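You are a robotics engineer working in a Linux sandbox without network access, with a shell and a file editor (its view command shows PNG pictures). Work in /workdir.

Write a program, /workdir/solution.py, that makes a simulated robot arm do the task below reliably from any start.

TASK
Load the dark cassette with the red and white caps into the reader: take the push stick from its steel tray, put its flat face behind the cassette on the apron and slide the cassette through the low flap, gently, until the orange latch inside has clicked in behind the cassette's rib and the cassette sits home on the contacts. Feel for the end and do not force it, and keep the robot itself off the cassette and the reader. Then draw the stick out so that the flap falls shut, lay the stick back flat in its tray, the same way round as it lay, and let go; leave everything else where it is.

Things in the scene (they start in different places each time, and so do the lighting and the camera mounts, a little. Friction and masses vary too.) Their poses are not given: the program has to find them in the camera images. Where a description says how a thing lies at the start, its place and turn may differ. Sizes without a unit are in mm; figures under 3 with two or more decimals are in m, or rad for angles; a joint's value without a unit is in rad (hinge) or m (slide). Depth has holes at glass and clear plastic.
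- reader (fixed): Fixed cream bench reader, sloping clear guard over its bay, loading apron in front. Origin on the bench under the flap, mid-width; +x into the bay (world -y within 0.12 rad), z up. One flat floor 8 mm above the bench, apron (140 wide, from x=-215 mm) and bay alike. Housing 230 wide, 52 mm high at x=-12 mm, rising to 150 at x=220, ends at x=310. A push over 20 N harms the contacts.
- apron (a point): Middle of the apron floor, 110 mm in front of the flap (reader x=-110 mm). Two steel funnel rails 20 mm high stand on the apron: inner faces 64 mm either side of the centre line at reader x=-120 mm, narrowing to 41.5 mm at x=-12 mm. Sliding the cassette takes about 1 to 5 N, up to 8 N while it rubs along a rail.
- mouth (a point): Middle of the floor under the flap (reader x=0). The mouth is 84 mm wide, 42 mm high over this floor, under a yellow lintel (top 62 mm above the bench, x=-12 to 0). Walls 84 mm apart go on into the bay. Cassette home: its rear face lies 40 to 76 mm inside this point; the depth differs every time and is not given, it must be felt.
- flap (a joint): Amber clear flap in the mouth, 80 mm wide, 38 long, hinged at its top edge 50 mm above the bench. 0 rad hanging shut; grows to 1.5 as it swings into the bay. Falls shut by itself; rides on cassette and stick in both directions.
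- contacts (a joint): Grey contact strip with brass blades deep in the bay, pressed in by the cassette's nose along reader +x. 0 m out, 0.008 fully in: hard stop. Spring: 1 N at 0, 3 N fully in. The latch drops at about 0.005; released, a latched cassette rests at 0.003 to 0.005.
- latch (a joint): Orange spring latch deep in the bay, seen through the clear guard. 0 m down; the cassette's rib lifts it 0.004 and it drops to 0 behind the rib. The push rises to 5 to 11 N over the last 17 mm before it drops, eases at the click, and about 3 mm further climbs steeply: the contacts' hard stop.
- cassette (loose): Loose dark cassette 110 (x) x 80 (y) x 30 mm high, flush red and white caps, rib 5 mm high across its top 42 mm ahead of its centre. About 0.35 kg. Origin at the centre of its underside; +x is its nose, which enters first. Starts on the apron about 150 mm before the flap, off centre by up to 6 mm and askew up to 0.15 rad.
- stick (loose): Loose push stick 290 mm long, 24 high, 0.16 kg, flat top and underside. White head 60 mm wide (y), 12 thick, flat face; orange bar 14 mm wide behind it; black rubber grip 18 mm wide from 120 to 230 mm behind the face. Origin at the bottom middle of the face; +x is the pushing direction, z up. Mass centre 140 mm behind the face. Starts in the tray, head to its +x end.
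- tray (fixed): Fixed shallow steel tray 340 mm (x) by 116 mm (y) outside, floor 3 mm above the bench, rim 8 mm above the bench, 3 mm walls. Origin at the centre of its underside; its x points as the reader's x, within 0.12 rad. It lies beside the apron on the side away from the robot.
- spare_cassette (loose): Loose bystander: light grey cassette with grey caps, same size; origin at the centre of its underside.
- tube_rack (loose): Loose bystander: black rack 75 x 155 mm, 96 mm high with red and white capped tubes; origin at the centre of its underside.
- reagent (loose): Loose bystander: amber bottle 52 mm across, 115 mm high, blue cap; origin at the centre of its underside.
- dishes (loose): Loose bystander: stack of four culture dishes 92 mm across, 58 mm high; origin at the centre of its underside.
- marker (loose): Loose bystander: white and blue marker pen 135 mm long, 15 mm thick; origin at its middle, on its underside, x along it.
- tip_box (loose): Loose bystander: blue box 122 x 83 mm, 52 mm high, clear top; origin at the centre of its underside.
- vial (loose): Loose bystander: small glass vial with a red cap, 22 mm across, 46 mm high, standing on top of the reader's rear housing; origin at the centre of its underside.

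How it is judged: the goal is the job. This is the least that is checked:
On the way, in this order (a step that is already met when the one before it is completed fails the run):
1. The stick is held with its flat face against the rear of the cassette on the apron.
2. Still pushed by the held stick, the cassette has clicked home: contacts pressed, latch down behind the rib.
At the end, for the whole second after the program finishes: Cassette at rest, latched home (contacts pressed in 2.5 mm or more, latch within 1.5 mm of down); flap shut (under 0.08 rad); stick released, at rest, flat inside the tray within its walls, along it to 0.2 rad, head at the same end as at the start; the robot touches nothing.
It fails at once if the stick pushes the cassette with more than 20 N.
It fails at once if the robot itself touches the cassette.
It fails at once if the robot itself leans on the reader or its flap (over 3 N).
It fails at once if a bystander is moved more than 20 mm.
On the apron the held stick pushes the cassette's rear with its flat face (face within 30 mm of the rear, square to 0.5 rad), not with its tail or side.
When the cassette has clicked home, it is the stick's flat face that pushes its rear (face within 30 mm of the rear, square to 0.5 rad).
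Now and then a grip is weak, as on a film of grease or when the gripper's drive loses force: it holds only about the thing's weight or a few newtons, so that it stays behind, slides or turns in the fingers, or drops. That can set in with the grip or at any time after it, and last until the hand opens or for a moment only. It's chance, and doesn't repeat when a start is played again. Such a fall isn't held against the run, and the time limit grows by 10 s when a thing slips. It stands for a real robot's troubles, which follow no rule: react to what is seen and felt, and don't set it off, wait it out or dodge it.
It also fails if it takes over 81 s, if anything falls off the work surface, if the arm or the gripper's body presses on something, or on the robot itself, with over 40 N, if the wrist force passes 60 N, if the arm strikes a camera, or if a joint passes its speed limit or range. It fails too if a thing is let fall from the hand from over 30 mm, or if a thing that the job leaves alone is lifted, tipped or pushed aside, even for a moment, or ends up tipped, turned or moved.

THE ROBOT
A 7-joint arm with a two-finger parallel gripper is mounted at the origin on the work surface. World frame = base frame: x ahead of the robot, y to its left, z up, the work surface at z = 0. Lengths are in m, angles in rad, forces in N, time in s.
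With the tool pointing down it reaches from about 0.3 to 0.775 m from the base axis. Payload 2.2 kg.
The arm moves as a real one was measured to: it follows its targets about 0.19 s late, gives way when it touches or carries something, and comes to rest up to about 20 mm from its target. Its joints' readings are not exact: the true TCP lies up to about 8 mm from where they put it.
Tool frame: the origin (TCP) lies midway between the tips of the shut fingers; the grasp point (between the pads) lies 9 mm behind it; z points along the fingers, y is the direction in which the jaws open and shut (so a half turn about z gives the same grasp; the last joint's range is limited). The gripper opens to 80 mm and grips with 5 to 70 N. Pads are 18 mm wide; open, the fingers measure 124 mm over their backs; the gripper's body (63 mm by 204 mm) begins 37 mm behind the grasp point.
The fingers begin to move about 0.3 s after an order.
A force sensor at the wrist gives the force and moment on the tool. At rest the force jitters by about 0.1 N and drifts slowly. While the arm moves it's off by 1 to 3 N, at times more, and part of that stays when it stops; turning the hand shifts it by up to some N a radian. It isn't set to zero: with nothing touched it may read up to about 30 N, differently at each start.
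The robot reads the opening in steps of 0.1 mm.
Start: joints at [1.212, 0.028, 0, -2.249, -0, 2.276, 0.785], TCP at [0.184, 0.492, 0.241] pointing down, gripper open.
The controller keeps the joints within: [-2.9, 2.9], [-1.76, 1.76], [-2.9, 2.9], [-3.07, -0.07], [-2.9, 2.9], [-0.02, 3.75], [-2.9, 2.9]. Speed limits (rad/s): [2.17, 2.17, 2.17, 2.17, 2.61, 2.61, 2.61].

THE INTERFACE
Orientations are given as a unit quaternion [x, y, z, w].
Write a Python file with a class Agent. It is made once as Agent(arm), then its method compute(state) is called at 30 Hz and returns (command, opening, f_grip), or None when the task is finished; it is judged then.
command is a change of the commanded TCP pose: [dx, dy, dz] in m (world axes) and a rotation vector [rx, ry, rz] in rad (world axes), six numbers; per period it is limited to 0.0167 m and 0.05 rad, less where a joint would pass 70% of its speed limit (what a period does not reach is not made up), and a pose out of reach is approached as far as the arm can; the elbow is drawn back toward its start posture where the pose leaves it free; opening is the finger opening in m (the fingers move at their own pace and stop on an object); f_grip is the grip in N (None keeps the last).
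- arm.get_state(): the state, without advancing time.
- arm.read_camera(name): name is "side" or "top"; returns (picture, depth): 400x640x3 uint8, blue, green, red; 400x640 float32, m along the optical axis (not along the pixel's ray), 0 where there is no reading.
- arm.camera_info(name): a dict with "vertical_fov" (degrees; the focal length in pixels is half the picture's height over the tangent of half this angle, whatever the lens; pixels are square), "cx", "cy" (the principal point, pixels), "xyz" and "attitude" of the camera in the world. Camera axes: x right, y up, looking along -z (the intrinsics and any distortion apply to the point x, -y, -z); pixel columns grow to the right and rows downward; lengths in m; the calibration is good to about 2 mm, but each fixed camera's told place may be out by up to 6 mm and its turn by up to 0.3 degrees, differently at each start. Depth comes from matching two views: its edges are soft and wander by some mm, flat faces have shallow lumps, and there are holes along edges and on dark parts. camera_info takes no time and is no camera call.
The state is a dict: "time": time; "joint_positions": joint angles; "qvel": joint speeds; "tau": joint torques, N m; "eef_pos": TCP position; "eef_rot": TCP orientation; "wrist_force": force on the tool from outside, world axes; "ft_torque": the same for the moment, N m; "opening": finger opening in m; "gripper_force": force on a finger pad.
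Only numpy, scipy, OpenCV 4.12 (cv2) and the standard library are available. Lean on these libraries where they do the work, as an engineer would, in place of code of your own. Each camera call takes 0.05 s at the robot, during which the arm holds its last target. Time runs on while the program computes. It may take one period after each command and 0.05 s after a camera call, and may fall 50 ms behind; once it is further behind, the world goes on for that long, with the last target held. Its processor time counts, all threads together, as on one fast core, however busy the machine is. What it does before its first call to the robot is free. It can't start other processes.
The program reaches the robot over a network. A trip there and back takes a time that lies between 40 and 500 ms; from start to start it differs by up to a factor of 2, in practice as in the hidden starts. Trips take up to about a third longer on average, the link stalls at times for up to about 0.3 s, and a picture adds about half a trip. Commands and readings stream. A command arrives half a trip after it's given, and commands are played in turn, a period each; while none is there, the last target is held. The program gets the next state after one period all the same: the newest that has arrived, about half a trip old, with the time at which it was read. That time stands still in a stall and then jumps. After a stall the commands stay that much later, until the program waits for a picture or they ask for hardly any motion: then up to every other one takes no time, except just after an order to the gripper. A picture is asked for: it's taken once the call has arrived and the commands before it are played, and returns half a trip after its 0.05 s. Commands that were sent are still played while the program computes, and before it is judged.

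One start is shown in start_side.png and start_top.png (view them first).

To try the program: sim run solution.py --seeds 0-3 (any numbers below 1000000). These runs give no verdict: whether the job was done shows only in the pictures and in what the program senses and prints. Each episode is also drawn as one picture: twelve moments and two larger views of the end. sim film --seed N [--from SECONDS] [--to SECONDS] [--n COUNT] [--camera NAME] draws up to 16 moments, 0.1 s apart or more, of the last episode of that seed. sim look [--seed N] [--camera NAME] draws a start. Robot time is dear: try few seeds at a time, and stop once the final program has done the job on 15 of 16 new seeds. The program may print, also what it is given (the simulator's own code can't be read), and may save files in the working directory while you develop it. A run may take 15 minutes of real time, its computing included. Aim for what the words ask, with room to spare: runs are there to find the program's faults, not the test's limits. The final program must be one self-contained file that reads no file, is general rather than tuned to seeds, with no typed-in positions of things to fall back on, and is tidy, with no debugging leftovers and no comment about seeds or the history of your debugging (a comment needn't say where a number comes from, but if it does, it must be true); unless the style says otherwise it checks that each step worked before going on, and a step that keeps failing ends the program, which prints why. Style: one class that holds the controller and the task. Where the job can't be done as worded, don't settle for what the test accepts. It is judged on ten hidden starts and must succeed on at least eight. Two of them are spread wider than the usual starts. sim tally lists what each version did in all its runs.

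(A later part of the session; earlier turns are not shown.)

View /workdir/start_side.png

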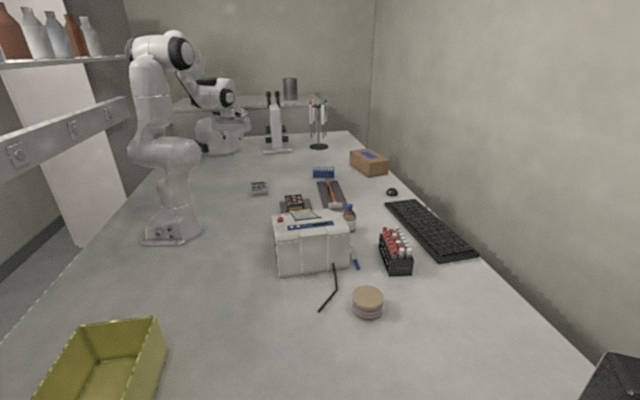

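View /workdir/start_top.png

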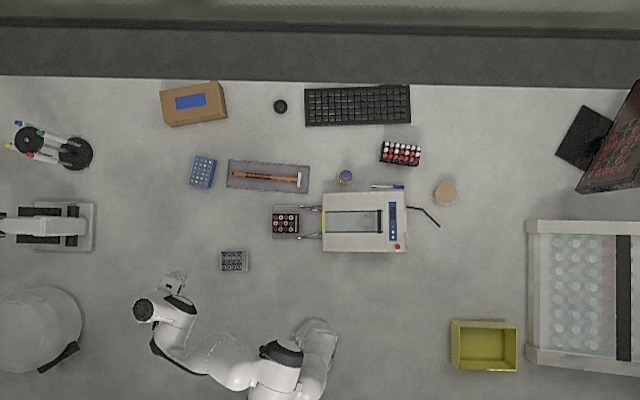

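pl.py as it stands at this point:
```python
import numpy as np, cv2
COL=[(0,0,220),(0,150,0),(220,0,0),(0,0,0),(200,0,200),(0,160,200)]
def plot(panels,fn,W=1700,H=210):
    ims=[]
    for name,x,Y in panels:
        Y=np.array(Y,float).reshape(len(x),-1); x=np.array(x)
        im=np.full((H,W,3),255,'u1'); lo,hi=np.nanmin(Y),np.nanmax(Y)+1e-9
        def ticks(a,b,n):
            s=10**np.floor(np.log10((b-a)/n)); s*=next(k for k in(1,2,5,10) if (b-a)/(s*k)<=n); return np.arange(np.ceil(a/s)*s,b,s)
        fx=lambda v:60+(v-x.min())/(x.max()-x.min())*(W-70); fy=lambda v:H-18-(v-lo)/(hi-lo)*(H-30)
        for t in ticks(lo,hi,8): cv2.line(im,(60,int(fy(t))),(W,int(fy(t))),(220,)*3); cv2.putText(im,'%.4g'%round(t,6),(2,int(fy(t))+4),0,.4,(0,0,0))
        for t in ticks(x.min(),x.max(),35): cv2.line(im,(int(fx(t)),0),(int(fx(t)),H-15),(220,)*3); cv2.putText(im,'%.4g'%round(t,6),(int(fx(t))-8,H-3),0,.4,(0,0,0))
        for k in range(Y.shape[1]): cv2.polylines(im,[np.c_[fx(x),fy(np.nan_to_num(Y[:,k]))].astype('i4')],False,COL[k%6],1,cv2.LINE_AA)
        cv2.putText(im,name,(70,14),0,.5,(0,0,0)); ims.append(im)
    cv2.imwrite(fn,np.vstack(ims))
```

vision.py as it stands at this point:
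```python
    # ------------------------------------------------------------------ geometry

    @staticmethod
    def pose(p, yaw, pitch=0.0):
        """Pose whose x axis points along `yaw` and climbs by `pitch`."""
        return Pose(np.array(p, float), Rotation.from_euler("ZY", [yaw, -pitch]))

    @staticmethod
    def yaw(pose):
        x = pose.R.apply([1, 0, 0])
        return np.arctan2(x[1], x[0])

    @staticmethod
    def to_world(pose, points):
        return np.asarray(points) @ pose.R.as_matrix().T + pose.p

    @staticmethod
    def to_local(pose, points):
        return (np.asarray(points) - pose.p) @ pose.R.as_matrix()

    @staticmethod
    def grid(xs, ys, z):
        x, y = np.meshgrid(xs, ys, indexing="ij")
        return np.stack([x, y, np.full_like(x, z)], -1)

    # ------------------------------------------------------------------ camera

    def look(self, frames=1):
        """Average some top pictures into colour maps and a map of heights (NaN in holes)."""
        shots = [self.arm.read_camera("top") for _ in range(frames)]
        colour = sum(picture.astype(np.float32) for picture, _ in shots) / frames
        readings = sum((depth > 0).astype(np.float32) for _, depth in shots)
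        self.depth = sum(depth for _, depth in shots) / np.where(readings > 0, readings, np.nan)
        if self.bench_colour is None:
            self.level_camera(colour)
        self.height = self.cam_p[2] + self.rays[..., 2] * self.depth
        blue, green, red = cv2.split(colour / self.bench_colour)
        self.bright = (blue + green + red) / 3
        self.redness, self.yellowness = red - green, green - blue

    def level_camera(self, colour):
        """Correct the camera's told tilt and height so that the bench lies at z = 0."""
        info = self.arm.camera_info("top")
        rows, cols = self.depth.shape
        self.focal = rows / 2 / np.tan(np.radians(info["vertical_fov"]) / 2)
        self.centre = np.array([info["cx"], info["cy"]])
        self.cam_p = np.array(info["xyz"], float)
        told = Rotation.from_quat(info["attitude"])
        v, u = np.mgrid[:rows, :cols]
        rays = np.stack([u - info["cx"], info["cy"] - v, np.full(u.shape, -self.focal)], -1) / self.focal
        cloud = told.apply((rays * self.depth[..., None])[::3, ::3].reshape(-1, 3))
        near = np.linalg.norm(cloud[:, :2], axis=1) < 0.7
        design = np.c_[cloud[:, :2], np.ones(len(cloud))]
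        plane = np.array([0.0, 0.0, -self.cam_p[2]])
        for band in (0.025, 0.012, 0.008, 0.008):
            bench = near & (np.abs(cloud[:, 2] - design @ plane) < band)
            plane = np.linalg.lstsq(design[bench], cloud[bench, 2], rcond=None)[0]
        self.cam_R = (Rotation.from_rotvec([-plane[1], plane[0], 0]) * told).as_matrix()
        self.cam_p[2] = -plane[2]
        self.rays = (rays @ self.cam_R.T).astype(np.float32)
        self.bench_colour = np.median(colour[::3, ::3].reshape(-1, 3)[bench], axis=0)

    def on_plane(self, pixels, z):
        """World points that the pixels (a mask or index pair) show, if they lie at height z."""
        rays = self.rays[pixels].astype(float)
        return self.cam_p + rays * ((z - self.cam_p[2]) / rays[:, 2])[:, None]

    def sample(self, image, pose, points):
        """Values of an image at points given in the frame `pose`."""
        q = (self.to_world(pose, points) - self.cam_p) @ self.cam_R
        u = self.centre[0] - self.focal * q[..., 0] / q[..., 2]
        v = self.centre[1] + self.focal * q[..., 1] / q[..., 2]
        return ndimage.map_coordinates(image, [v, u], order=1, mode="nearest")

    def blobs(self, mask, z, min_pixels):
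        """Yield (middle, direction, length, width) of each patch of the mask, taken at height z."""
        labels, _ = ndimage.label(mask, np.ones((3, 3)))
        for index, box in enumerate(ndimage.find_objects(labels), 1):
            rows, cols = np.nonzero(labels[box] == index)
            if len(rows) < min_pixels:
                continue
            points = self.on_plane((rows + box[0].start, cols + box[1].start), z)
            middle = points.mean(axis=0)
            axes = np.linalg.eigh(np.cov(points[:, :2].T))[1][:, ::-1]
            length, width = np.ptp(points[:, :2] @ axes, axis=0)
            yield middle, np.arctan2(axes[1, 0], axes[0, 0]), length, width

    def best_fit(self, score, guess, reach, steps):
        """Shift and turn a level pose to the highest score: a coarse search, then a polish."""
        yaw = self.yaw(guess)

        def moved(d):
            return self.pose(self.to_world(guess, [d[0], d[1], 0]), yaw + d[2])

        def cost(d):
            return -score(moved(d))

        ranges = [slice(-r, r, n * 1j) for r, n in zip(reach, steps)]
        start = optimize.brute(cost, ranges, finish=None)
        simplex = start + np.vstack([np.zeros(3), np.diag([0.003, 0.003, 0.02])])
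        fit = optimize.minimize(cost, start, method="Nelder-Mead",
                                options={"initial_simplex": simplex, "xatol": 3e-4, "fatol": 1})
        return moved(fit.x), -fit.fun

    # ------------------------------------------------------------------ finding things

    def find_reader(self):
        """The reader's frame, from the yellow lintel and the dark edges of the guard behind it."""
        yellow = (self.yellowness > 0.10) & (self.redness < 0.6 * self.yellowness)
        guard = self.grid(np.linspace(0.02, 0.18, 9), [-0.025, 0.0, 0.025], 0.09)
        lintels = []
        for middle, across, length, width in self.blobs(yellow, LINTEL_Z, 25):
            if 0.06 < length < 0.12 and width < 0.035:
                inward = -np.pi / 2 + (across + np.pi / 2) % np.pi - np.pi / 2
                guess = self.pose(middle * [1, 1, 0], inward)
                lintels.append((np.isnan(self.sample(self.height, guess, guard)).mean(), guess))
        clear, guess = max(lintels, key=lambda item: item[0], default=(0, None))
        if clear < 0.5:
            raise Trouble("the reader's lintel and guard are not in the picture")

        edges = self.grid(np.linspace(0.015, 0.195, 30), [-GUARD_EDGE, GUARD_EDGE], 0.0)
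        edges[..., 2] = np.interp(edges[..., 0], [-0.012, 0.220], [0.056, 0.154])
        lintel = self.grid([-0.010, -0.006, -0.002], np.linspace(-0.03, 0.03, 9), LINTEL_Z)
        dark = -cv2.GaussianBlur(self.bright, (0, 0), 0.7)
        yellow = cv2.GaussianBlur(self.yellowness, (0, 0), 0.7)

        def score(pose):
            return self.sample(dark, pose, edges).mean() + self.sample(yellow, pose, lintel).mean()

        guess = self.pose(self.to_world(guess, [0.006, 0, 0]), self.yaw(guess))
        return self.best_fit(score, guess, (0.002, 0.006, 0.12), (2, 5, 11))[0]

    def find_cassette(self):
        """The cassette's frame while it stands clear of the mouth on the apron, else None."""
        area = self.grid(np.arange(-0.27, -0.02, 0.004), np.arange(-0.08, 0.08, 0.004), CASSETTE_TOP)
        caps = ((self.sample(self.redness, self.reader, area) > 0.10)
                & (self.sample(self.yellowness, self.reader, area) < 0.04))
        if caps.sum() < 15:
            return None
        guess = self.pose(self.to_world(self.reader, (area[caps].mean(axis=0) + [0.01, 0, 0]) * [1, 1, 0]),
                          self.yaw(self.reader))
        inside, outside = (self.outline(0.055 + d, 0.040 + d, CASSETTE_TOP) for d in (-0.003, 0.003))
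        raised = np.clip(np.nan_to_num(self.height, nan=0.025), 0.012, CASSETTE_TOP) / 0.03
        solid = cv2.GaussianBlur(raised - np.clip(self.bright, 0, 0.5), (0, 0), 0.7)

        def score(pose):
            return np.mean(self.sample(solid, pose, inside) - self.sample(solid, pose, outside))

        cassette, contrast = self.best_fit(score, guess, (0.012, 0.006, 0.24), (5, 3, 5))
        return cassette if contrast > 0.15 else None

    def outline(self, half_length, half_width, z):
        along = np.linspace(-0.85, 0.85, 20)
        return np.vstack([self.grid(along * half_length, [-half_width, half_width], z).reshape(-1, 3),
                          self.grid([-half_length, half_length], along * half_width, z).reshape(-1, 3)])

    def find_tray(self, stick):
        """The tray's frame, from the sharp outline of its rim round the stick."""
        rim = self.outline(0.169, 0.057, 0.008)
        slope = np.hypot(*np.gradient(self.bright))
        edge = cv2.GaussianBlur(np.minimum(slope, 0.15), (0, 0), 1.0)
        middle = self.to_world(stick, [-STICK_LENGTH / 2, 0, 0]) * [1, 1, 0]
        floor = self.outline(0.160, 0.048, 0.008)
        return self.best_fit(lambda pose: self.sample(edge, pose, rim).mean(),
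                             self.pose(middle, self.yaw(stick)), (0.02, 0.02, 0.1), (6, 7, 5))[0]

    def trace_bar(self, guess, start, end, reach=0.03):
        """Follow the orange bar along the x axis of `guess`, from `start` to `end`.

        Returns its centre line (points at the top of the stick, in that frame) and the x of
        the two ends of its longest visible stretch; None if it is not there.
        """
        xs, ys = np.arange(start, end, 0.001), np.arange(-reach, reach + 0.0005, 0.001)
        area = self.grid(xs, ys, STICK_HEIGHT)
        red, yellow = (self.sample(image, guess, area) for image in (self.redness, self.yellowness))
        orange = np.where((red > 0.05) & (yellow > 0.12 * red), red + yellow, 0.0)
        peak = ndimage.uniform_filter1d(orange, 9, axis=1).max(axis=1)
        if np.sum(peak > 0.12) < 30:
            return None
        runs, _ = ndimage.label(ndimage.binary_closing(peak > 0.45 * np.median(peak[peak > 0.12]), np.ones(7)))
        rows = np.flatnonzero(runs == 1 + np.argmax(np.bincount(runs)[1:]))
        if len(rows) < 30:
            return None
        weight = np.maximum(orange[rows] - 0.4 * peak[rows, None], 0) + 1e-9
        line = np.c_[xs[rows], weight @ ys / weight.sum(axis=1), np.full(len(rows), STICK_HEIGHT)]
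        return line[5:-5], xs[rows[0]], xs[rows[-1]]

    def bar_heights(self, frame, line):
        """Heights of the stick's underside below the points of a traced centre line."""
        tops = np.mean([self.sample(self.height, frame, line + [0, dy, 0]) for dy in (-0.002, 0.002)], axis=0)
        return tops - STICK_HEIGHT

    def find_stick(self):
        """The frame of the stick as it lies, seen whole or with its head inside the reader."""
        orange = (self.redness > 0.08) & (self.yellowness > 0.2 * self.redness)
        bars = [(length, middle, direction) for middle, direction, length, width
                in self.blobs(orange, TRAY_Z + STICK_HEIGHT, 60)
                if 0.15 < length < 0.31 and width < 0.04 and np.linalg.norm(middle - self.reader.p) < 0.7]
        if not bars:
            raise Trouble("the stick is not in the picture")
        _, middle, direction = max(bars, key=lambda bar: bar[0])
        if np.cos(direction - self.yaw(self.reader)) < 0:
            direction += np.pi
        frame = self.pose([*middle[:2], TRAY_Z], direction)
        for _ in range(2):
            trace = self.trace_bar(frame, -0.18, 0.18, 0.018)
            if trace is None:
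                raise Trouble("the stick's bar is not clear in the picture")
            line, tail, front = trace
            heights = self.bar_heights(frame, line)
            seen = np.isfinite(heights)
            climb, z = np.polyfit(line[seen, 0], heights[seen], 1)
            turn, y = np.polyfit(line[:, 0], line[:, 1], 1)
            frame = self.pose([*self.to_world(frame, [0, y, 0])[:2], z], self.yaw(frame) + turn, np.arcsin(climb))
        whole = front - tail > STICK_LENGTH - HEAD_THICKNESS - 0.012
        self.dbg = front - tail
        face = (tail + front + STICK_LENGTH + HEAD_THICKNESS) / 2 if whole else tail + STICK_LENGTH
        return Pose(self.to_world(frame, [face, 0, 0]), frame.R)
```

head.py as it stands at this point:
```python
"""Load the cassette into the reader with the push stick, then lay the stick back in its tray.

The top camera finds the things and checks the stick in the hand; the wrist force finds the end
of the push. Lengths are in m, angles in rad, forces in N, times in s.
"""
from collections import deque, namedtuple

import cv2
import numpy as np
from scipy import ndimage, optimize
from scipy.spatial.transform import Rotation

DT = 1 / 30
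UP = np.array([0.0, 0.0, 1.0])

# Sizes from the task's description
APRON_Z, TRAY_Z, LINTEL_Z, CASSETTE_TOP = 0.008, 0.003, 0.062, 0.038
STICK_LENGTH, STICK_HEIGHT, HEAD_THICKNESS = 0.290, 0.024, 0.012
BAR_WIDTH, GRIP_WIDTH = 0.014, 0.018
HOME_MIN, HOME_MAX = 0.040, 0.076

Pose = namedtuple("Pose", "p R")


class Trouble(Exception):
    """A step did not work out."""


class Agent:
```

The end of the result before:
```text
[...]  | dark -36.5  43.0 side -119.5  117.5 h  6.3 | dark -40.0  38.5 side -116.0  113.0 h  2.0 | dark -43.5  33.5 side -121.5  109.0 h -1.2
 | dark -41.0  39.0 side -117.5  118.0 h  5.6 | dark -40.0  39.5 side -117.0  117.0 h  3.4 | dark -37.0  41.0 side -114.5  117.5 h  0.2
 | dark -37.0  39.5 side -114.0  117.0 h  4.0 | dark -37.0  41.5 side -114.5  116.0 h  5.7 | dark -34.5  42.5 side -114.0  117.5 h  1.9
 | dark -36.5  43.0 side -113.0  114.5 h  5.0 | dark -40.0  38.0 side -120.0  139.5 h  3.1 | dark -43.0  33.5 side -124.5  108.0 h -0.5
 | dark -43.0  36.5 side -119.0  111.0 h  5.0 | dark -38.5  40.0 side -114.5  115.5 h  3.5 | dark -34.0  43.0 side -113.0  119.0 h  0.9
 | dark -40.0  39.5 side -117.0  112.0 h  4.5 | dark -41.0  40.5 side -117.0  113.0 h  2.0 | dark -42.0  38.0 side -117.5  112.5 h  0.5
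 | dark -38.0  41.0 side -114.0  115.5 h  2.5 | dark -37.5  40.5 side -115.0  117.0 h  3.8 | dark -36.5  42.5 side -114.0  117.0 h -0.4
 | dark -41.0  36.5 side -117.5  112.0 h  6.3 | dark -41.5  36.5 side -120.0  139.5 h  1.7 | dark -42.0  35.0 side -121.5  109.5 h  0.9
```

```bash
cd /workdir; python3 - <<'E'
s=open('vision.py').read()
s=s.replace("[-GUARD_EDGE, GUARD_EDGE], 0.0)","[-0.0395, 0.0395], 0.0)")
s=s.replace("""        whole = front - tail > STICK_LENGTH - HEAD_THICKNESS - 0.012
        self.dbg = front - tail
        face = (tail + front + STICK_LENGTH + HEAD_THICKNESS) / 2 if whole else tail + STICK_LENGTH
""","""        face = max(front, tail + ORANGE_LENGTH) + HEAD_THICKNESS
""")
s=s.replace("        floor = self.outline(0.160, 0.048, 0.008)\n","")
s=s.replace("        return tops - STICK_HEIGHT\n","        return tops + BAR_DEPTH_BLUR - STICK_HEIGHT\n")
open('vision.py','w').write(s)
h=open('head.py').read()
h=h.replace("\nPose = n",'''
# How the stick looks from above
ORANGE_LENGTH = 0.273       # the part of the bar that shows as orange
BAR_DEPTH_BLUR = 0.003      # the soft depth edges make the narrow bar read this much too low

# How the job is done
GRIP_DISTANCE = 0.160       # face to fingers: near the mass centre, yet the hand stays off the reader
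TIP_HEIGHT = 0.008          # fingertips above the stick's underside
GRIP_FORCE, LOOSE_GRIP_FORCE = 50.0, 15.0
CARRY_Z = 0.072             # underside of the stick, clear of cassette, lintel and tip box
PUSH_Z = APRON_Z + 0.007    # underside of the stick, midway in the free height of the mouth
PUSH_LIMIT = 14.5           # the push dies away as its force nears this
STOP_FORCE = 12.5           # more than the latch needs: only a hard stop holds this
MAX_ROUNDS = 5

Pose = n''')
open('head.py','w').write(h)
E
cat > ctl.py <<'E'
    """Controller and task. The task is a generator that yields once per control period."""

    def __init__(self, arm):
        self.arm = arm
        self.task = self.run()
        self.state = None
        self.bench_colour = None
        self.opening, self.grip_force = 0.056, GRIP_FORCE
        self.forces = deque(maxlen=8)
        self.force_zero = np.zeros(3)
        self.camera_shift = np.zeros(3)     # a place as the camera sees it, less as the arm reads it
        self.in_hand = None                 # the stick's frame in the tool frame while it is held
        self.pushing_along = None
        self.loaded = False

    # ------------------------------------------------------------------ controller

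    def compute(self, state):
        self.fresh = self.state is None or state["time"] > self.state["time"]
        self.hand = Pose(np.array(state["eef_pos"]), Rotation.from_quat(state["eef_rot"]))
        if self.state is None:
            self.target = self.sent = self.expected = self.hand
            self.targets = deque([self.hand], maxlen=7)
            self.trim_p, self.trim_r = np.zeros(3), np.zeros(3)
        self.state = state
        if self.fresh:
            self.forces.append(np.array(state["wrist_force"]))
        try:
            next(self.task)
        except StopIteration:
            return None
        self.update_trim()
        step = self.limited(self.target.p + self.trim_p - self.sent.p, 0.015)
        turn = Rotation.from_rotvec(self.trim_r) * self.target.R * self.sent.R.inv()
        turn = self.limited(turn.as_rotvec(), 0.04)
        self.sent = Pose(self.sent.p + step, Rotation.from_rotvec(turn) * self.sent.R)
        return np.r_[step, turn], self.opening, self.grip_force

    @staticmethod
    def limited(vector, limit):
        return vector * min(1.0, limit / max(np.linalg.norm(vector), 1e-12))

    def errors(self, wanted):
        """Position error (at the stick's face if it is held) and rotation error of the hand."""
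        lever = np.zeros(3) if self.in_hand is None else self.in_hand.p
        return (self.to_world(wanted, lever) - self.to_world(self.hand, lever),
                (wanted.R * self.hand.R.inv()).as_rotvec())

    def update_trim(self):
        """Integrate away friction and sag, against a model of how late the arm follows."""
        self.targets.append(self.target)
        before, self.expected = self.expected, self.between(self.expected, self.targets[0], DT / 0.22)
        if not self.fresh:
            return
        error_p, error_r = self.errors(self.expected)
        if self.pushing_along is not None:
            error_p -= self.pushing_along * (error_p @ self.pushing_along)
        speed = np.linalg.norm(self.expected.p - before.p) / DT
        gain = 1.3 * DT / (1 + (speed / 0.06) ** 2)
        self.trim_p = self.limited(self.trim_p + gain * error_p, 0.025)
        self.trim_r = self.limited(self.trim_r + gain * error_r, 0.10)

    @staticmethod
    def between(a, b, share):
        return Pose(a.p + share * (b.p - a.p), Rotation.from_rotvec(share * (b.R * a.R.inv()).as_rotvec()) * a.R)

    def force(self):
        return np.mean(list(self.forces)[-3:], axis=0) - self.force_zero

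    def zero_force(self):
        self.force_zero = np.mean(self.forces, axis=0)

    def stick_now(self):
        """Where the arm's readings put the held stick, in the camera's terms."""
        return Pose(self.to_world(self.hand, self.in_hand.p) + self.camera_shift, self.hand.R * self.in_hand.R)

    def hand_for(self, stick, in_hand=None):
        in_hand = in_hand or self.in_hand
        R = stick.R * in_hand.R.inv()
        return Pose(stick.p - self.camera_shift - R.apply(in_hand.p), R)

    @staticmethod
    def at_height(pose, z):
        return Pose(np.r_[pose.p[:2], z], pose.R)

    # ------------------------------------------------------------------ motions

    def tick(self):
        """Let one period pass, watching that a held stick is still held by its rubber grip."""
        yield
        if self.in_hand is not None and self.state["opening"] < self.held_opening - 0.002:
            raise Trouble("the stick slipped in the fingers")

    def wait(self, seconds):
        for _ in range(round(seconds / DT)):
            yield from self.tick()

    def move(self, goal, speed=0.15, force_limit=10.0):
        """Move the hand smoothly along a line; an unexpected force stops it."""
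        start = self.target
        angle = (goal.R * start.R.inv()).magnitude()
        steps = round(max(np.linalg.norm(goal.p - start.p) / speed, angle / 0.5, 0.4) / DT)
        force = np.mean(self.forces, axis=0)
        for i in range(1, steps + 1):
            self.target = self.between(start, goal, (1 - np.cos(np.pi * i / steps)) / 2)
            yield from self.tick()
            if np.linalg.norm(self.force() + self.force_zero - force) > force_limit:
                self.target = self.hand
                raise Trouble("bumped into something")

    def settle(self, tolerance=0.003, timeout=1.5):
        """Wait until the arm has come to rest near its target."""
        yield from self.wait(0.5)
        for _ in range(round(timeout / DT)):
            error_p, error_r = self.errors(self.target)
            if np.linalg.norm(error_p) < tolerance and np.linalg.norm(error_r) < 0.02:
                return
            yield from self.tick()

    def lower(self, goal, touch=4.0, speed=0.025):
        """Go slowly down to `goal`. Returns True if something underneath stopped the hand."""
        start = self.target
        steps = max(1, round(np.linalg.norm(goal.p - start.p) / speed / DT))
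        for i in range(1, steps + round(0.6 / DT)):
            self.target = self.between(start, goal, min(1.0, i / steps))
            yield from self.tick()
            if self.force()[2] > touch:
                self.target = self.at_height(self.target, self.hand.p[2])
                return True
        return False

    def set_fingers(self, opening):
        """Order an opening and wait until the fingers stand still."""
        self.opening = opening
        yield from self.wait(0.6)
        readings = deque(maxlen=5)
        for _ in range(round(2.0 / DT)):
            if self.fresh:
                readings.append(self.state["opening"])
            if len(readings) == 5 and np.ptp(readings) < 0.0003:
                return
            yield from self.tick()

    # ------------------------------------------------------------------ task

    def run(self):
        try:
            self.survey()
        except Trouble as trouble:
            print("Stopped:", trouble)
            return
        for _ in range(MAX_ROUNDS):
            try:
                stick, surely_placed = self.resting_pose(self.find_stick())
                if self.loaded and self.in_tray(stick):
                    print("Done: the cassette is home and the stick is back in its tray.")
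                    return
                yield from self.pick(stick)
                if surely_placed and not self.loaded:
                    yield from self.line_up()
                    yield from self.push_home()
                yield from self.stow()
            except Trouble as trouble:
                print(f"{self.state['time']:.1f} s: {trouble}")
            yield from self.let_go()
            yield from self.stand_aside()
        print("Stopped: the trouble above did not go away.")

    def survey(self):
        self.look(3)
        self.reader = self.find_reader()
        self.cassette = self.find_cassette()
        if self.cassette is None:
            raise Trouble("the cassette is not on the apron")
        self.tray = self.find_tray(self.find_stick())
        self.obstacles = self.find_obstacles()

    def find_obstacles(self):
        """Points (reader frame) of what stands on the bench behind the apron."""
        clear_tops = ndimage.binary_opening(np.isnan(self.height), np.ones((5, 5)))
        heights = np.where(clear_tops, 0.052, cv2.medianBlur(np.nan_to_num(self.height).astype(np.float32), 3))
        standing = (heights > 0.016) & (heights < 0.16)
        points = self.to_local(self.reader, self.on_plane(standing, heights[standing]))
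        return points[(np.abs(points[:, 0] + 0.42) < 0.18) & (np.abs(points[:, 1]) < 0.10), :2]

    def floor_height(self, points):
        """Height of the bench, tray or apron under world points."""
        x, y, _ = np.abs(self.to_local(self.tray, points)).T
        floor = np.select([(x < 0.165) & (y < 0.053), (x < 0.171) & (y < 0.059)], [TRAY_Z, 0.008], 0.0)
        x, y, _ = self.to_local(self.reader, points).T
        return np.where((x > -0.215) & (x < 0.1) & (np.abs(y) < 0.07), APRON_Z, floor)

    def resting_pose(self, seen):
        """Height and pitch of the stick lying on the known floors, and whether the picture agrees."""
        level = self.pose(seen.p, self.yaw(seen))
        xs = np.linspace(-STICK_LENGTH + 0.005, -0.005, 100)
        floor = self.floor_height(self.to_world(level, np.outer(xs, [1, 0, 0])))
        # It comes to rest with its mass centre as low as the floor under it allows.
        z, pitch = optimize.linprog([1, -0.140], A_ub=-np.c_[np.ones(len(xs)), xs], b_ub=-floor,
                                    bounds=(None, None)).x
        rest = self.pose([*seen.p[:2], z], self.yaw(seen), pitch)
        ends = [[0, 0, 0], [-STICK_LENGTH, 0, 0]]
        agrees = np.abs(self.to_world(seen, ends) - self.to_world(rest, ends))[:, 2].max() < 0.011
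        return (rest, True) if agrees else (seen, False)

    def in_tray(self, stick):
        corners = self.to_local(self.tray, self.to_world(stick, [[0, 0.03, 0], [0, -0.03, 0], [-STICK_LENGTH, 0, 0]]))
        return (np.all(np.abs(corners[:, :2]) < [0.167, 0.055]) and np.abs(corners[:, 2] - TRAY_Z).max() < 0.008
                and np.cos(self.yaw(stick) - self.yaw(self.tray)) > np.cos(0.15))

    def in_lane(self, stick):
        """Whether the stick points at the mouth from behind the cassette, low enough to push."""
        x, y, z = self.to_local(self.reader, stick.p)
        return (abs(y) < 0.02 and x > -0.26 and z < PUSH_Z + 0.015
                and np.cos(self.yaw(stick) - self.yaw(self.reader)) > np.cos(0.25))

    def pick(self, stick):
        """Take the stick by its rubber grip, the jaws square to it."""
        in_hand = Pose(np.array([-GRIP_DISTANCE, 0, TIP_HEIGHT]), Rotation.from_euler("y", np.pi))
        grasp = self.hand_for(stick, in_hand)
        self.opening = 0.040 if self.in_lane(stick) else 0.056
        self.grip_force = GRIP_FORCE
        yield from self.move(self.at_height(grasp, CARRY_Z + 0.02), speed=0.22)
        yield from self.move(self.at_height(grasp, grasp.p[2] + 0.030), speed=0.10)
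        yield from self.settle(0.004)
        self.zero_force()
        if (yield from self.lower(grasp, touch=2.5)):
            if self.hand.p[2] > grasp.p[2] + 0.009:
                raise Trouble("a finger came down on something beside the stick")
            yield from self.move(self.at_height(grasp, self.hand.p[2] + 0.004))
        yield from self.settle(0.003, 1.0)
        yield from self.set_fingers(0.0)
        self.held_opening = self.state["opening"]
        if abs(self.held_opening - GRIP_WIDTH) > 0.003:
            raise Trouble(f"the fingers shut to {self.held_opening * 1000:.0f} mm, not on the rubber grip")
        # The jaws centre and square the stick; its height, pitch and place along itself stay as they were.
        pitch = np.arcsin(stick.R.apply([1, 0, 0])[2])
        across = self.hand.R.apply([0, 1, 0])
        R = self.pose(stick.p, np.arctan2(-across[0], across[1]), pitch).R
        face = R.inv().apply(stick.p - self.camera_shift - self.hand.p) * [1, 0, 1]
        relative = self.hand.R.inv() * R
        self.in_hand = Pose(relative.apply(face), relative)

    def check_stick(self):
        """See that the held stick is where the hand should have it, and refine `camera_shift`."""
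        self.look(2)
        yield from self.tick()
        stick = self.stick_now()
        trace = self.trace_bar(stick, -0.085, 0.04)
        if trace is None:
            raise Trouble("the stick is not seen ahead of the hand")
        line, _, front = trace
        heights = self.bar_heights(stick, line)
        heights = heights[np.isfinite(heights)]
        off = np.array([front + HEAD_THICKNESS, np.median(line[:, 1]),
                        np.median(heights) - stick.p[2] if len(heights) else 0.0])
        self.note("check", off)
        if abs(off[0]) > 0.010 or abs(off[2]) > 0.009:
            raise Trouble(f"the stick has slid {off[0] * 1000:.0f} mm and risen {off[2] * 1000:.0f} mm in the hand")
        self.camera_shift += stick.R.apply(off * [1, 1, 0]) * [1, 1, 0]

    def lane_pose(self, x, z=PUSH_Z, swing=0.0):
        """The stick with its face on the centre line; `swing` fades out before the rails narrow."""
        turn = swing * np.interp(x, [-0.21, -0.14], [1, 0])
        return self.pose(self.to_world(self.reader, [x, 0, z]), self.yaw(self.reader) + turn)

    def plan_swing(self, start):
        """The least turn of the stick that keeps its tail clear of what stands behind the apron."""
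        if not len(self.obstacles):
            return 0.0
        tail = np.outer(np.linspace(-STICK_LENGTH, -0.1, 25), [1, 0, 0])

        def merit(swing):
            swept = np.vstack([self.to_local(self.reader, self.to_world(self.lane_pose(x, 0, swing), tail))
                               for x in start + np.linspace(0, 0.08, 5)])
            gap = np.linalg.norm(swept[:, None, :2] - self.obstacles, axis=2).min()
            return min(gap, 0.028) - 0.01 * abs(swing)

        return max(np.linspace(-0.18, 0.18, 13), key=merit)

    def lift(self):
        stick = self.stick_now()
        yield from self.move(self.hand_for(self.pose([*stick.p[:2], CARRY_Z], self.yaw(stick))), speed=0.08)

    def line_up(self):
        """Bring the face behind the cassette, on the centre line, just above the apron's floor."""
        stick = self.stick_now()
        if self.in_lane(stick):
            start = self.to_local(self.reader, stick.p)[0] - 0.008
            self.swing = self.plan_swing(start)
        else:
            if self.cassette is None:
                rear = -0.110
            else:
                rear = self.to_local(self.reader, self.to_world(self.cassette, self.grid([-0.055], [-0.04, 0.04], 0)))
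                rear = rear[..., 0].min()
            start = rear - 0.015
            self.swing = self.plan_swing(start)
            yield from self.lift()
            yield from self.wait(0.4)
            yield from self.check_stick()
            yield from self.move(self.hand_for(self.lane_pose(start, CARRY_Z, self.swing)))
            yield from self.settle(0.004)
            yield from self.check_stick()
            yield from self.move(self.hand_for(self.lane_pose(start, CARRY_Z - 0.01, self.swing)))
            self.zero_force()
            if (yield from self.lower(self.hand_for(self.lane_pose(start, PUSH_Z, self.swing)), 3.0, 0.035)):
                raise Trouble("the stick came down on something behind the cassette")
        yield from self.move(self.hand_for(self.lane_pose(start, PUSH_Z, self.swing)))
        yield from self.settle()
        self.zero_force()
        self.advance = start

    def depth_now(self):
        return self.to_local(self.reader, self.stick_now().p)[0]

    def push(self, until, speed, gain):
        """Advance the face to depth `until`, ever more slowly as the force grows.

        Returns True if it ran against a hard stop on the way.
        """
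        axis = self.pushing_along = self.reader.R.apply([1, 0, 0])
        recent = deque(maxlen=12)
        try:
            while self.depth_now() < until:
                resistance = -self.force() @ axis
                if self.fresh:
                    self.advance += DT * min(speed, gain * (PUSH_LIMIT - resistance))
                    recent.append((resistance, self.depth_now()))
                self.target = self.hand_for(self.lane_pose(self.advance, PUSH_Z, self.swing))
                yield from self.tick()
                if len(recent) == recent.maxlen:
                    forces, depths = np.transpose(recent)
                    if forces.min() > STOP_FORCE and depths[-1] - depths[0] < 0.0005:
                        return True
                if np.linalg.norm(self.force() + resistance * axis) > 15 or self.advance > self.depth_now() + 0.05:
                    raise Trouble("the stick is caught")
            return False
        finally:
            self.pushing_along = None

    def draw_back(self, depth):
        yield from self.move(self.hand_for(self.lane_pose(depth, PUSH_Z, self.swing)), speed=0.06, force_limit=25)
        self.advance = depth

    def push_home(self):
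        if (yield from self.push(0.005, 0.030, 0.0035)):
            raise Trouble("the cassette jammed on its way in")
        if not (yield from self.push(HOME_MAX + 0.014, 0.015, 0.0014)):
            raise Trouble("no stop was felt: the stick must have slid in the fingers")
        self.note("home", self.depth_now())
        if self.depth_now() < HOME_MIN - 0.006:
            raise Trouble("the cassette jammed short of home")
        self.loaded = True

    def stow(self):
        """Draw the stick clear of the reader and carry it over the middle of the tray."""
        if self.in_lane(self.stick_now()) and self.depth_now() > -0.045:
            yield from self.draw_back(-0.045)
            yield from self.wait(0.5)
            yield from self.check_stick()
        yield from self.lift()
        above = self.pose(self.to_world(self.tray, [STICK_LENGTH / 2, 0, CARRY_Z]), self.yaw(self.tray))
        yield from self.move(self.hand_for(above))
        yield from self.settle(0.004)
        yield from self.check_stick()
        yield from self.move(self.hand_for(self.at_height(above, 0.035)), speed=0.07)

    def let_go(self):
        """Lay the stick down where it is, if it is still in the hand, and open the fingers."""
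        if self.in_hand is not None and self.state["opening"] > BAR_WIDTH - 0.004:
            self.held_opening = 0.0
            yield from self.wait(0.4)
            self.zero_force()
            goal = self.hand_for(self.pose([*self.stick_now().p[:2], 0], self.yaw(self.stick_now())))
            floor = self.floor_height(self.to_world(self.stick_now(), np.outer(np.linspace(-0.28, -0.01, 20), [1, 0, 0]))).max()
            yield from self.lower(self.at_height(self.target, goal.p[2] + floor - 0.004))
        self.in_hand = None
        yield from self.set_fingers(0.040)

    def stand_aside(self):
        """Rise and leave the camera a free view of stick, tray and apron, then look."""
        yield from self.move(self.at_height(self.target, 0.12), speed=0.12, force_limit=30)
        aside = self.pose(self.to_world(self.reader, [-0.40, -0.16, 0.18]), self.yaw(self.reader))
        yield from self.move(Pose(aside.p, aside.R * Rotation.from_euler("y", np.pi)), speed=0.25, force_limit=30)
        yield from self.wait(0.4)
        self.look(2)
        self.cassette = self.find_cassette()

    def note(self, *a):
        print('%.1f' % self.state['time'], *a)

E
cat > devtail.py <<'E'

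import pickle as _pk, time as _tm
_Base = Agent
class Agent(_Base):
    def __init__(s, arm):
        super().__init__(arm); s._log=[]; s._pics=[]; s._fn='/workdir/data/r_%d.pkl'%(_tm.time()*1000); s._ph=None
        np.set_printoptions(precision=4,suppress=True)
    def look(s, frames=1):
        super().look(frames)
        s._pics.append((s.state['time'],s.bright.astype('f2'),s.redness.astype('f2'),s.yellowness.astype('f2'),s.height.astype('f2')))
    def _phase(s):
        g=s.task; n=[]
        while g is not None and g.gi_frame is not None: n.append(g.gi_code.co_name); g=g.gi_yieldfrom
        return '/'.join(n[1:3])
    def _inject(s, r): return r
    def compute(s, st):
        r=super().compute(st)
        if r is not None: r=s._inject(r)
        ph=s._phase()
        if s.in_hand is not None:
            k=s.stick_now(); loc=np.r_[s.to_local(s.reader,k.p),(s.reader.R.inv()*k.R).as_rotvec()]
        else: loc=np.full(6,np.nan)
        s._log.append(dict(st,ph=ph,loc=loc,err=np.r_[s.errors(s.expected)],trim=np.r_[s.trim_p,s.trim_r],F=s.reader.R.inv().apply(st['wrist_force']-s.force_zero),adv=getattr(s,'advance',np.nan)))
        if r is None or st['time']>80 and len(s._log)%30==0:
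            _pk.dump(dict(log=s._log,pics=s._pics,reader=s.reader,tray=s.tray,cam=(s.cam_p,s.cam_R,s.focal,s.centre)),open(s._fn,'wb'))
        if r is None:
            k=s.find_stick(); print(s._fn[-12:],'shift',s.camera_shift,'swing',getattr(s,'swing',None),'stick in tray',s.to_local(s.tray,k.p),'%.3f'%(s.yaw(k)-s.yaw(s.tray)))
        return r
Pose.__module__='__main__'
_dump=_pk.dump
class _pk:
    @staticmethod
    def dump(d,f):
        for k in('reader','tray'): d[k]=(d[k].p,d[k].R.as_quat())
        _dump(d,f)
E
cat > mk.sh <<'E'
cat head.py ctl.py vision.py > solution.py; cat solution.py devtail.py > dev.py
E
cat > vr.py <<'E'
from pl import *; import pickle,glob,sys
f=glob.glob('data/r_*'+sys.argv[1]+'*')[0]; d=pickle.load(open(f,'rb')); L=d['log']
if len(sys.argv)>2: L=[l for l in L if float(sys.argv[2])<=l['time']<=float(sys.argv[3])]
g=lambda k:np.array([l[k] for l in L]); t=g('time')
ph=None
for l in L:
    if l['ph']!=ph: ph=l['ph']; print('%.1f %s'%(l['time'],ph),end='; ')
loc=g('loc')
plot([('F reader',t,np.clip(g('F'),-22,15)),('depth, adv',t,np.c_[loc[:,0],g('adv')]*1e3),('face y,z',t,np.clip(loc[:,1:3]*1e3,-15,25)),('stick rot',t,np.clip(loc[:,3:],-.06,.06)),('err',t,np.clip(g('err')[:,:3]*1e3,-12,12)),('trim',t,np.c_[g('trim')[:,:3]*1e3]),('trimr',t,g('trim')[:,3:]),('open mm, gf',t,np.c_[g('opening')*1e3,g('gripper_force')]),('T',t,g('ft_torque')-g('ft_torque')[0])],'a.png',H=190)
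ims=[]
for tt,b,r,y,h in d['pics']:
    b,r,y=[x.astype('f4')[120:290,170:400] for x in(b,r,y)]; gr=b-(r-y)/3
    im=cv2.resize(np.clip(np.stack([gr-y,gr,gr+r],-1)*160,0,255).astype('u1'),None,fx=2.5,fy=2.5,interpolation=cv2.INTER_CUBIC); cv2.putText(im,'%.1f'%tt,(5,20),0,.7,(255,0,0),2); ims.append(im)
while len(ims)%3: ims.append(ims[0]*0)
cv2.imwrite('b.png',np.vstack([np.hstack(ims[i:i+3]) for i in range(0,len(ims),3)]))
E
python3 - <<'E'
s=open('/workdir/ctl.py').read()
s=s.replace("""        in_hand = Pose(np.array([-GRIP_DISTANCE, 0, TIP_HEIGHT]), Rotation.from_euler("y", np.pi))
        grasp = self.hand_for(stick, in_hand)
""","""        grasp = Pose(self.to_world(stick, [-GRIP_DISTANCE, 0, TIP_HEIGHT]) - self.camera_shift, stick.R * HAND_DOWN)
""").replace("""    def hand_for(self, stick, in_hand=None):
        in_hand = in_hand or self.in_hand
        R = stick.R * in_hand.R.inv()
        return Pose(stick.p - self.camera_shift - R.apply(in_hand.p), R)""","""    def hand_for(self, stick):
        R = stick.R * self.in_hand.R.inv()
        return Pose(stick.p - self.camera_shift - R.apply(self.in_hand.p), R)""").replace('aside.R * Rotation.from_euler("y", np.pi)','aside.R * HAND_DOWN')
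open('/workdir/ctl.py','w').write(s)
h=open('/workdir/head.py').read().replace("UP = np.array([0.0, 0.0, 1.0])",'HAND_DOWN = Rotation.from_euler("y", np.pi)     # the tool frame in the frame of the stick it holds')
open('/workdir/head.py','w').write(h)
E
sed -i "s/a.dbg/0/" tv.py; sed -i "s/^src=.*/src=open('head.py').read()+open('vision.py').read()/" tv.py; python3 tv.py | cut -c1-120; sh mk.sh; sim run dev.py --seeds 0-1
```

```text
rd [430.3   0.2] -1.466 cas [-149.7   -7.1] 0.024 stick [133.2  -2.3   4.3] -0.028 pitch -0.000 len 0.000 tray [-230.4  
rd [430.2   0.2] -1.466 cas [-149.8   -7.2] 0.020 stick [133.3  -2.2   3.6] -0.028 pitch -0.004 len 0.000 tray [-230.5  
rd [455.2 -16.9] -1.694 cas [-150.3    3.7] -0.144 stick [147.7   0.8   1.3] -0.011 pitch -0.009 len 0.000 tray [-199.3 
rd [454.7 -17. ] -1.693 cas [-150.4    4.3] -0.161 stick [147.6   1.   -1. ] -0.011 pitch -0.019 len 0.000 tray [-199.3 
rd [ 440.5 -106.6] -1.549 cas [-148.5   -4.8] 0.002 stick [137.2   3.2   1.7] -0.016 pitch -0.010 len 0.000 tray [-225.2
rd [ 439.7 -106.6] -1.549 cas [-148.5   -4.8] 0.002 stick [137.9   3.2   0.2] -0.015 pitch -0.018 len 0.000 tray [-225.1
rd [420.6 -87.8] -1.680 cas [-143.5   -1.2] -0.011 stick [151.9   8.    2.5] 0.009 pitch -0.005 len 0.000 tray [-225.3  
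rd [420.8 -88. ] -1.679 cas [-143.9   -0.6] -0.017 stick [152.5   7.9   3.5] 0.008 pitch 0.007 len 0.000 tray [-225.3  2
rd [ 415.7 -149.1] -1.668 cas [-154.4    0.7] -0.107 stick [150.6   5.    2.2] -0.024 pitch -0.007 len 0.000 tray [-223.
rd [ 416.1 -149.5] -1.668 cas [-154.7    0.7] -0.106 stick [150.1   4.8   3.3] -0.025 pitch -0.002 len 0.000 tray [-223.
rd [436.5  70.8] -1.628 cas [-158.2    4.2] -0.088 stick [140.2  -0.4   3. ] -0.047 pitch 0.003 len 0.000 tray [-224.   
rd [435.7  71.1] -1.628 cas [-157.5    4.1] -0.089 stick [140.4  -0.1   1.7] -0.046 pitch 0.001 len 0.000 tray [-224.1  
rd [456.4  23.8] -1.501 cas [-157.2    0.6] -0.066 stick [136.1   2.    1.2] 0.016 pitch -0.008 len 0.000 tray [-238.1  
rd [455.7  24.4] -1.501 cas [-157.5    1.1] -0.047 stick [135.8   2.    1.8] 0.016 pitch -0.003 len 0.000 tray [-238.   
rd [434.6  46.3] -1.593 cas [-147.3   -2.6] 0.091 stick [131.7  -5.7  -0.1] 0.001 pitch -0.023 len 0.000 tray [-249.5  2
rd [435.4  46.1] -1.593 cas [-147.1   -3.7] 0.102 stick [132.4  -5.6   1.7] 0.002 pitch -0.016 len 0.000 tray [-249.8  2
rd [437.7 -92.4] -1.631 cas [-145.6   -1.3] -0.062 stick [151.2   5.6   1.4] 0.045 pitch -0.009 len 0.000 tray [-234.4  
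rd [437.4 -93. ] -1.631 cas [-145.5   -1.6] -0.064 stick [151.7   5.4   2.8] 0.044 pitch -0.000 len 0.000 tray [-234.3  
rd [487.2 -46.7] -1.505 cas [-159.3   -1.7] -0.127 stick [136.3   3.6   3. ] 0.021 pitch 0.003 len 0.000 tray [-248.6  2
rd [487.7 -47.3] -1.506 cas [-159.8   -1.8] -0.136 stick [136.5   3.9   1.2] 0.022 pitch -0.006 len 0.000 tray [-248.7  
seed 0: ran (47.84 s, 0.09 s of it while the program computed)
  peaks (forces smoothed over 0.04 s; joint_speed as a share of its limit): {'wrist_N': 17.13, 'joint_speed': 0.41}
  printed:
    9.9 check [-0.003   0.0021 -0.0088]
    13.1 check [ 0.003  -0.0003 -0.006 ]
    32.3 home 0.06991864429051739
    35.9 check [ 0.002  -0.0016 -0.0006]
    39.5 check [-0.003  -0.0006 -0.0078]
    Done: the cassette is home and the stick is back in its tray.
    21597278.pkl shift [0.0003 0.0008 0.    ] swing 0.06 stick in tray [0.1461 0.0005 0.002 ] -0.004
seed 1: ran (45.1 s, 0.09 s of it while the program computed)
  peaks (forces smoothed over 0.04 s; joint_speed as a share of its limit): {'wrist_N': 19.24, 'joint_speed': 0.42}
  printed:
    9.5 check [-0.002  -0.0069 -0.004 ]
    12.5 check [ 0.004   0.0005 -0.0046]
    29.5 home 0.05733778029695694
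    32.9 check [ 0.001  -0.0006  0.0034]
    36.4 check [-0.005  -0.0017 -0.0042]
    Done: the cassette is home and the stick is back in its tray.
    21597280.pkl shift [-0.0089  0.0013  0.    ] swing 0.0 stick in tray [0.1464 0.0016 0.0023] 0.007
seed 0 drawn, picture: /workdir/pics/film_14_0.png
seed 1 drawn, picture: /workdir/pics/film_14_1.png
2 run
```

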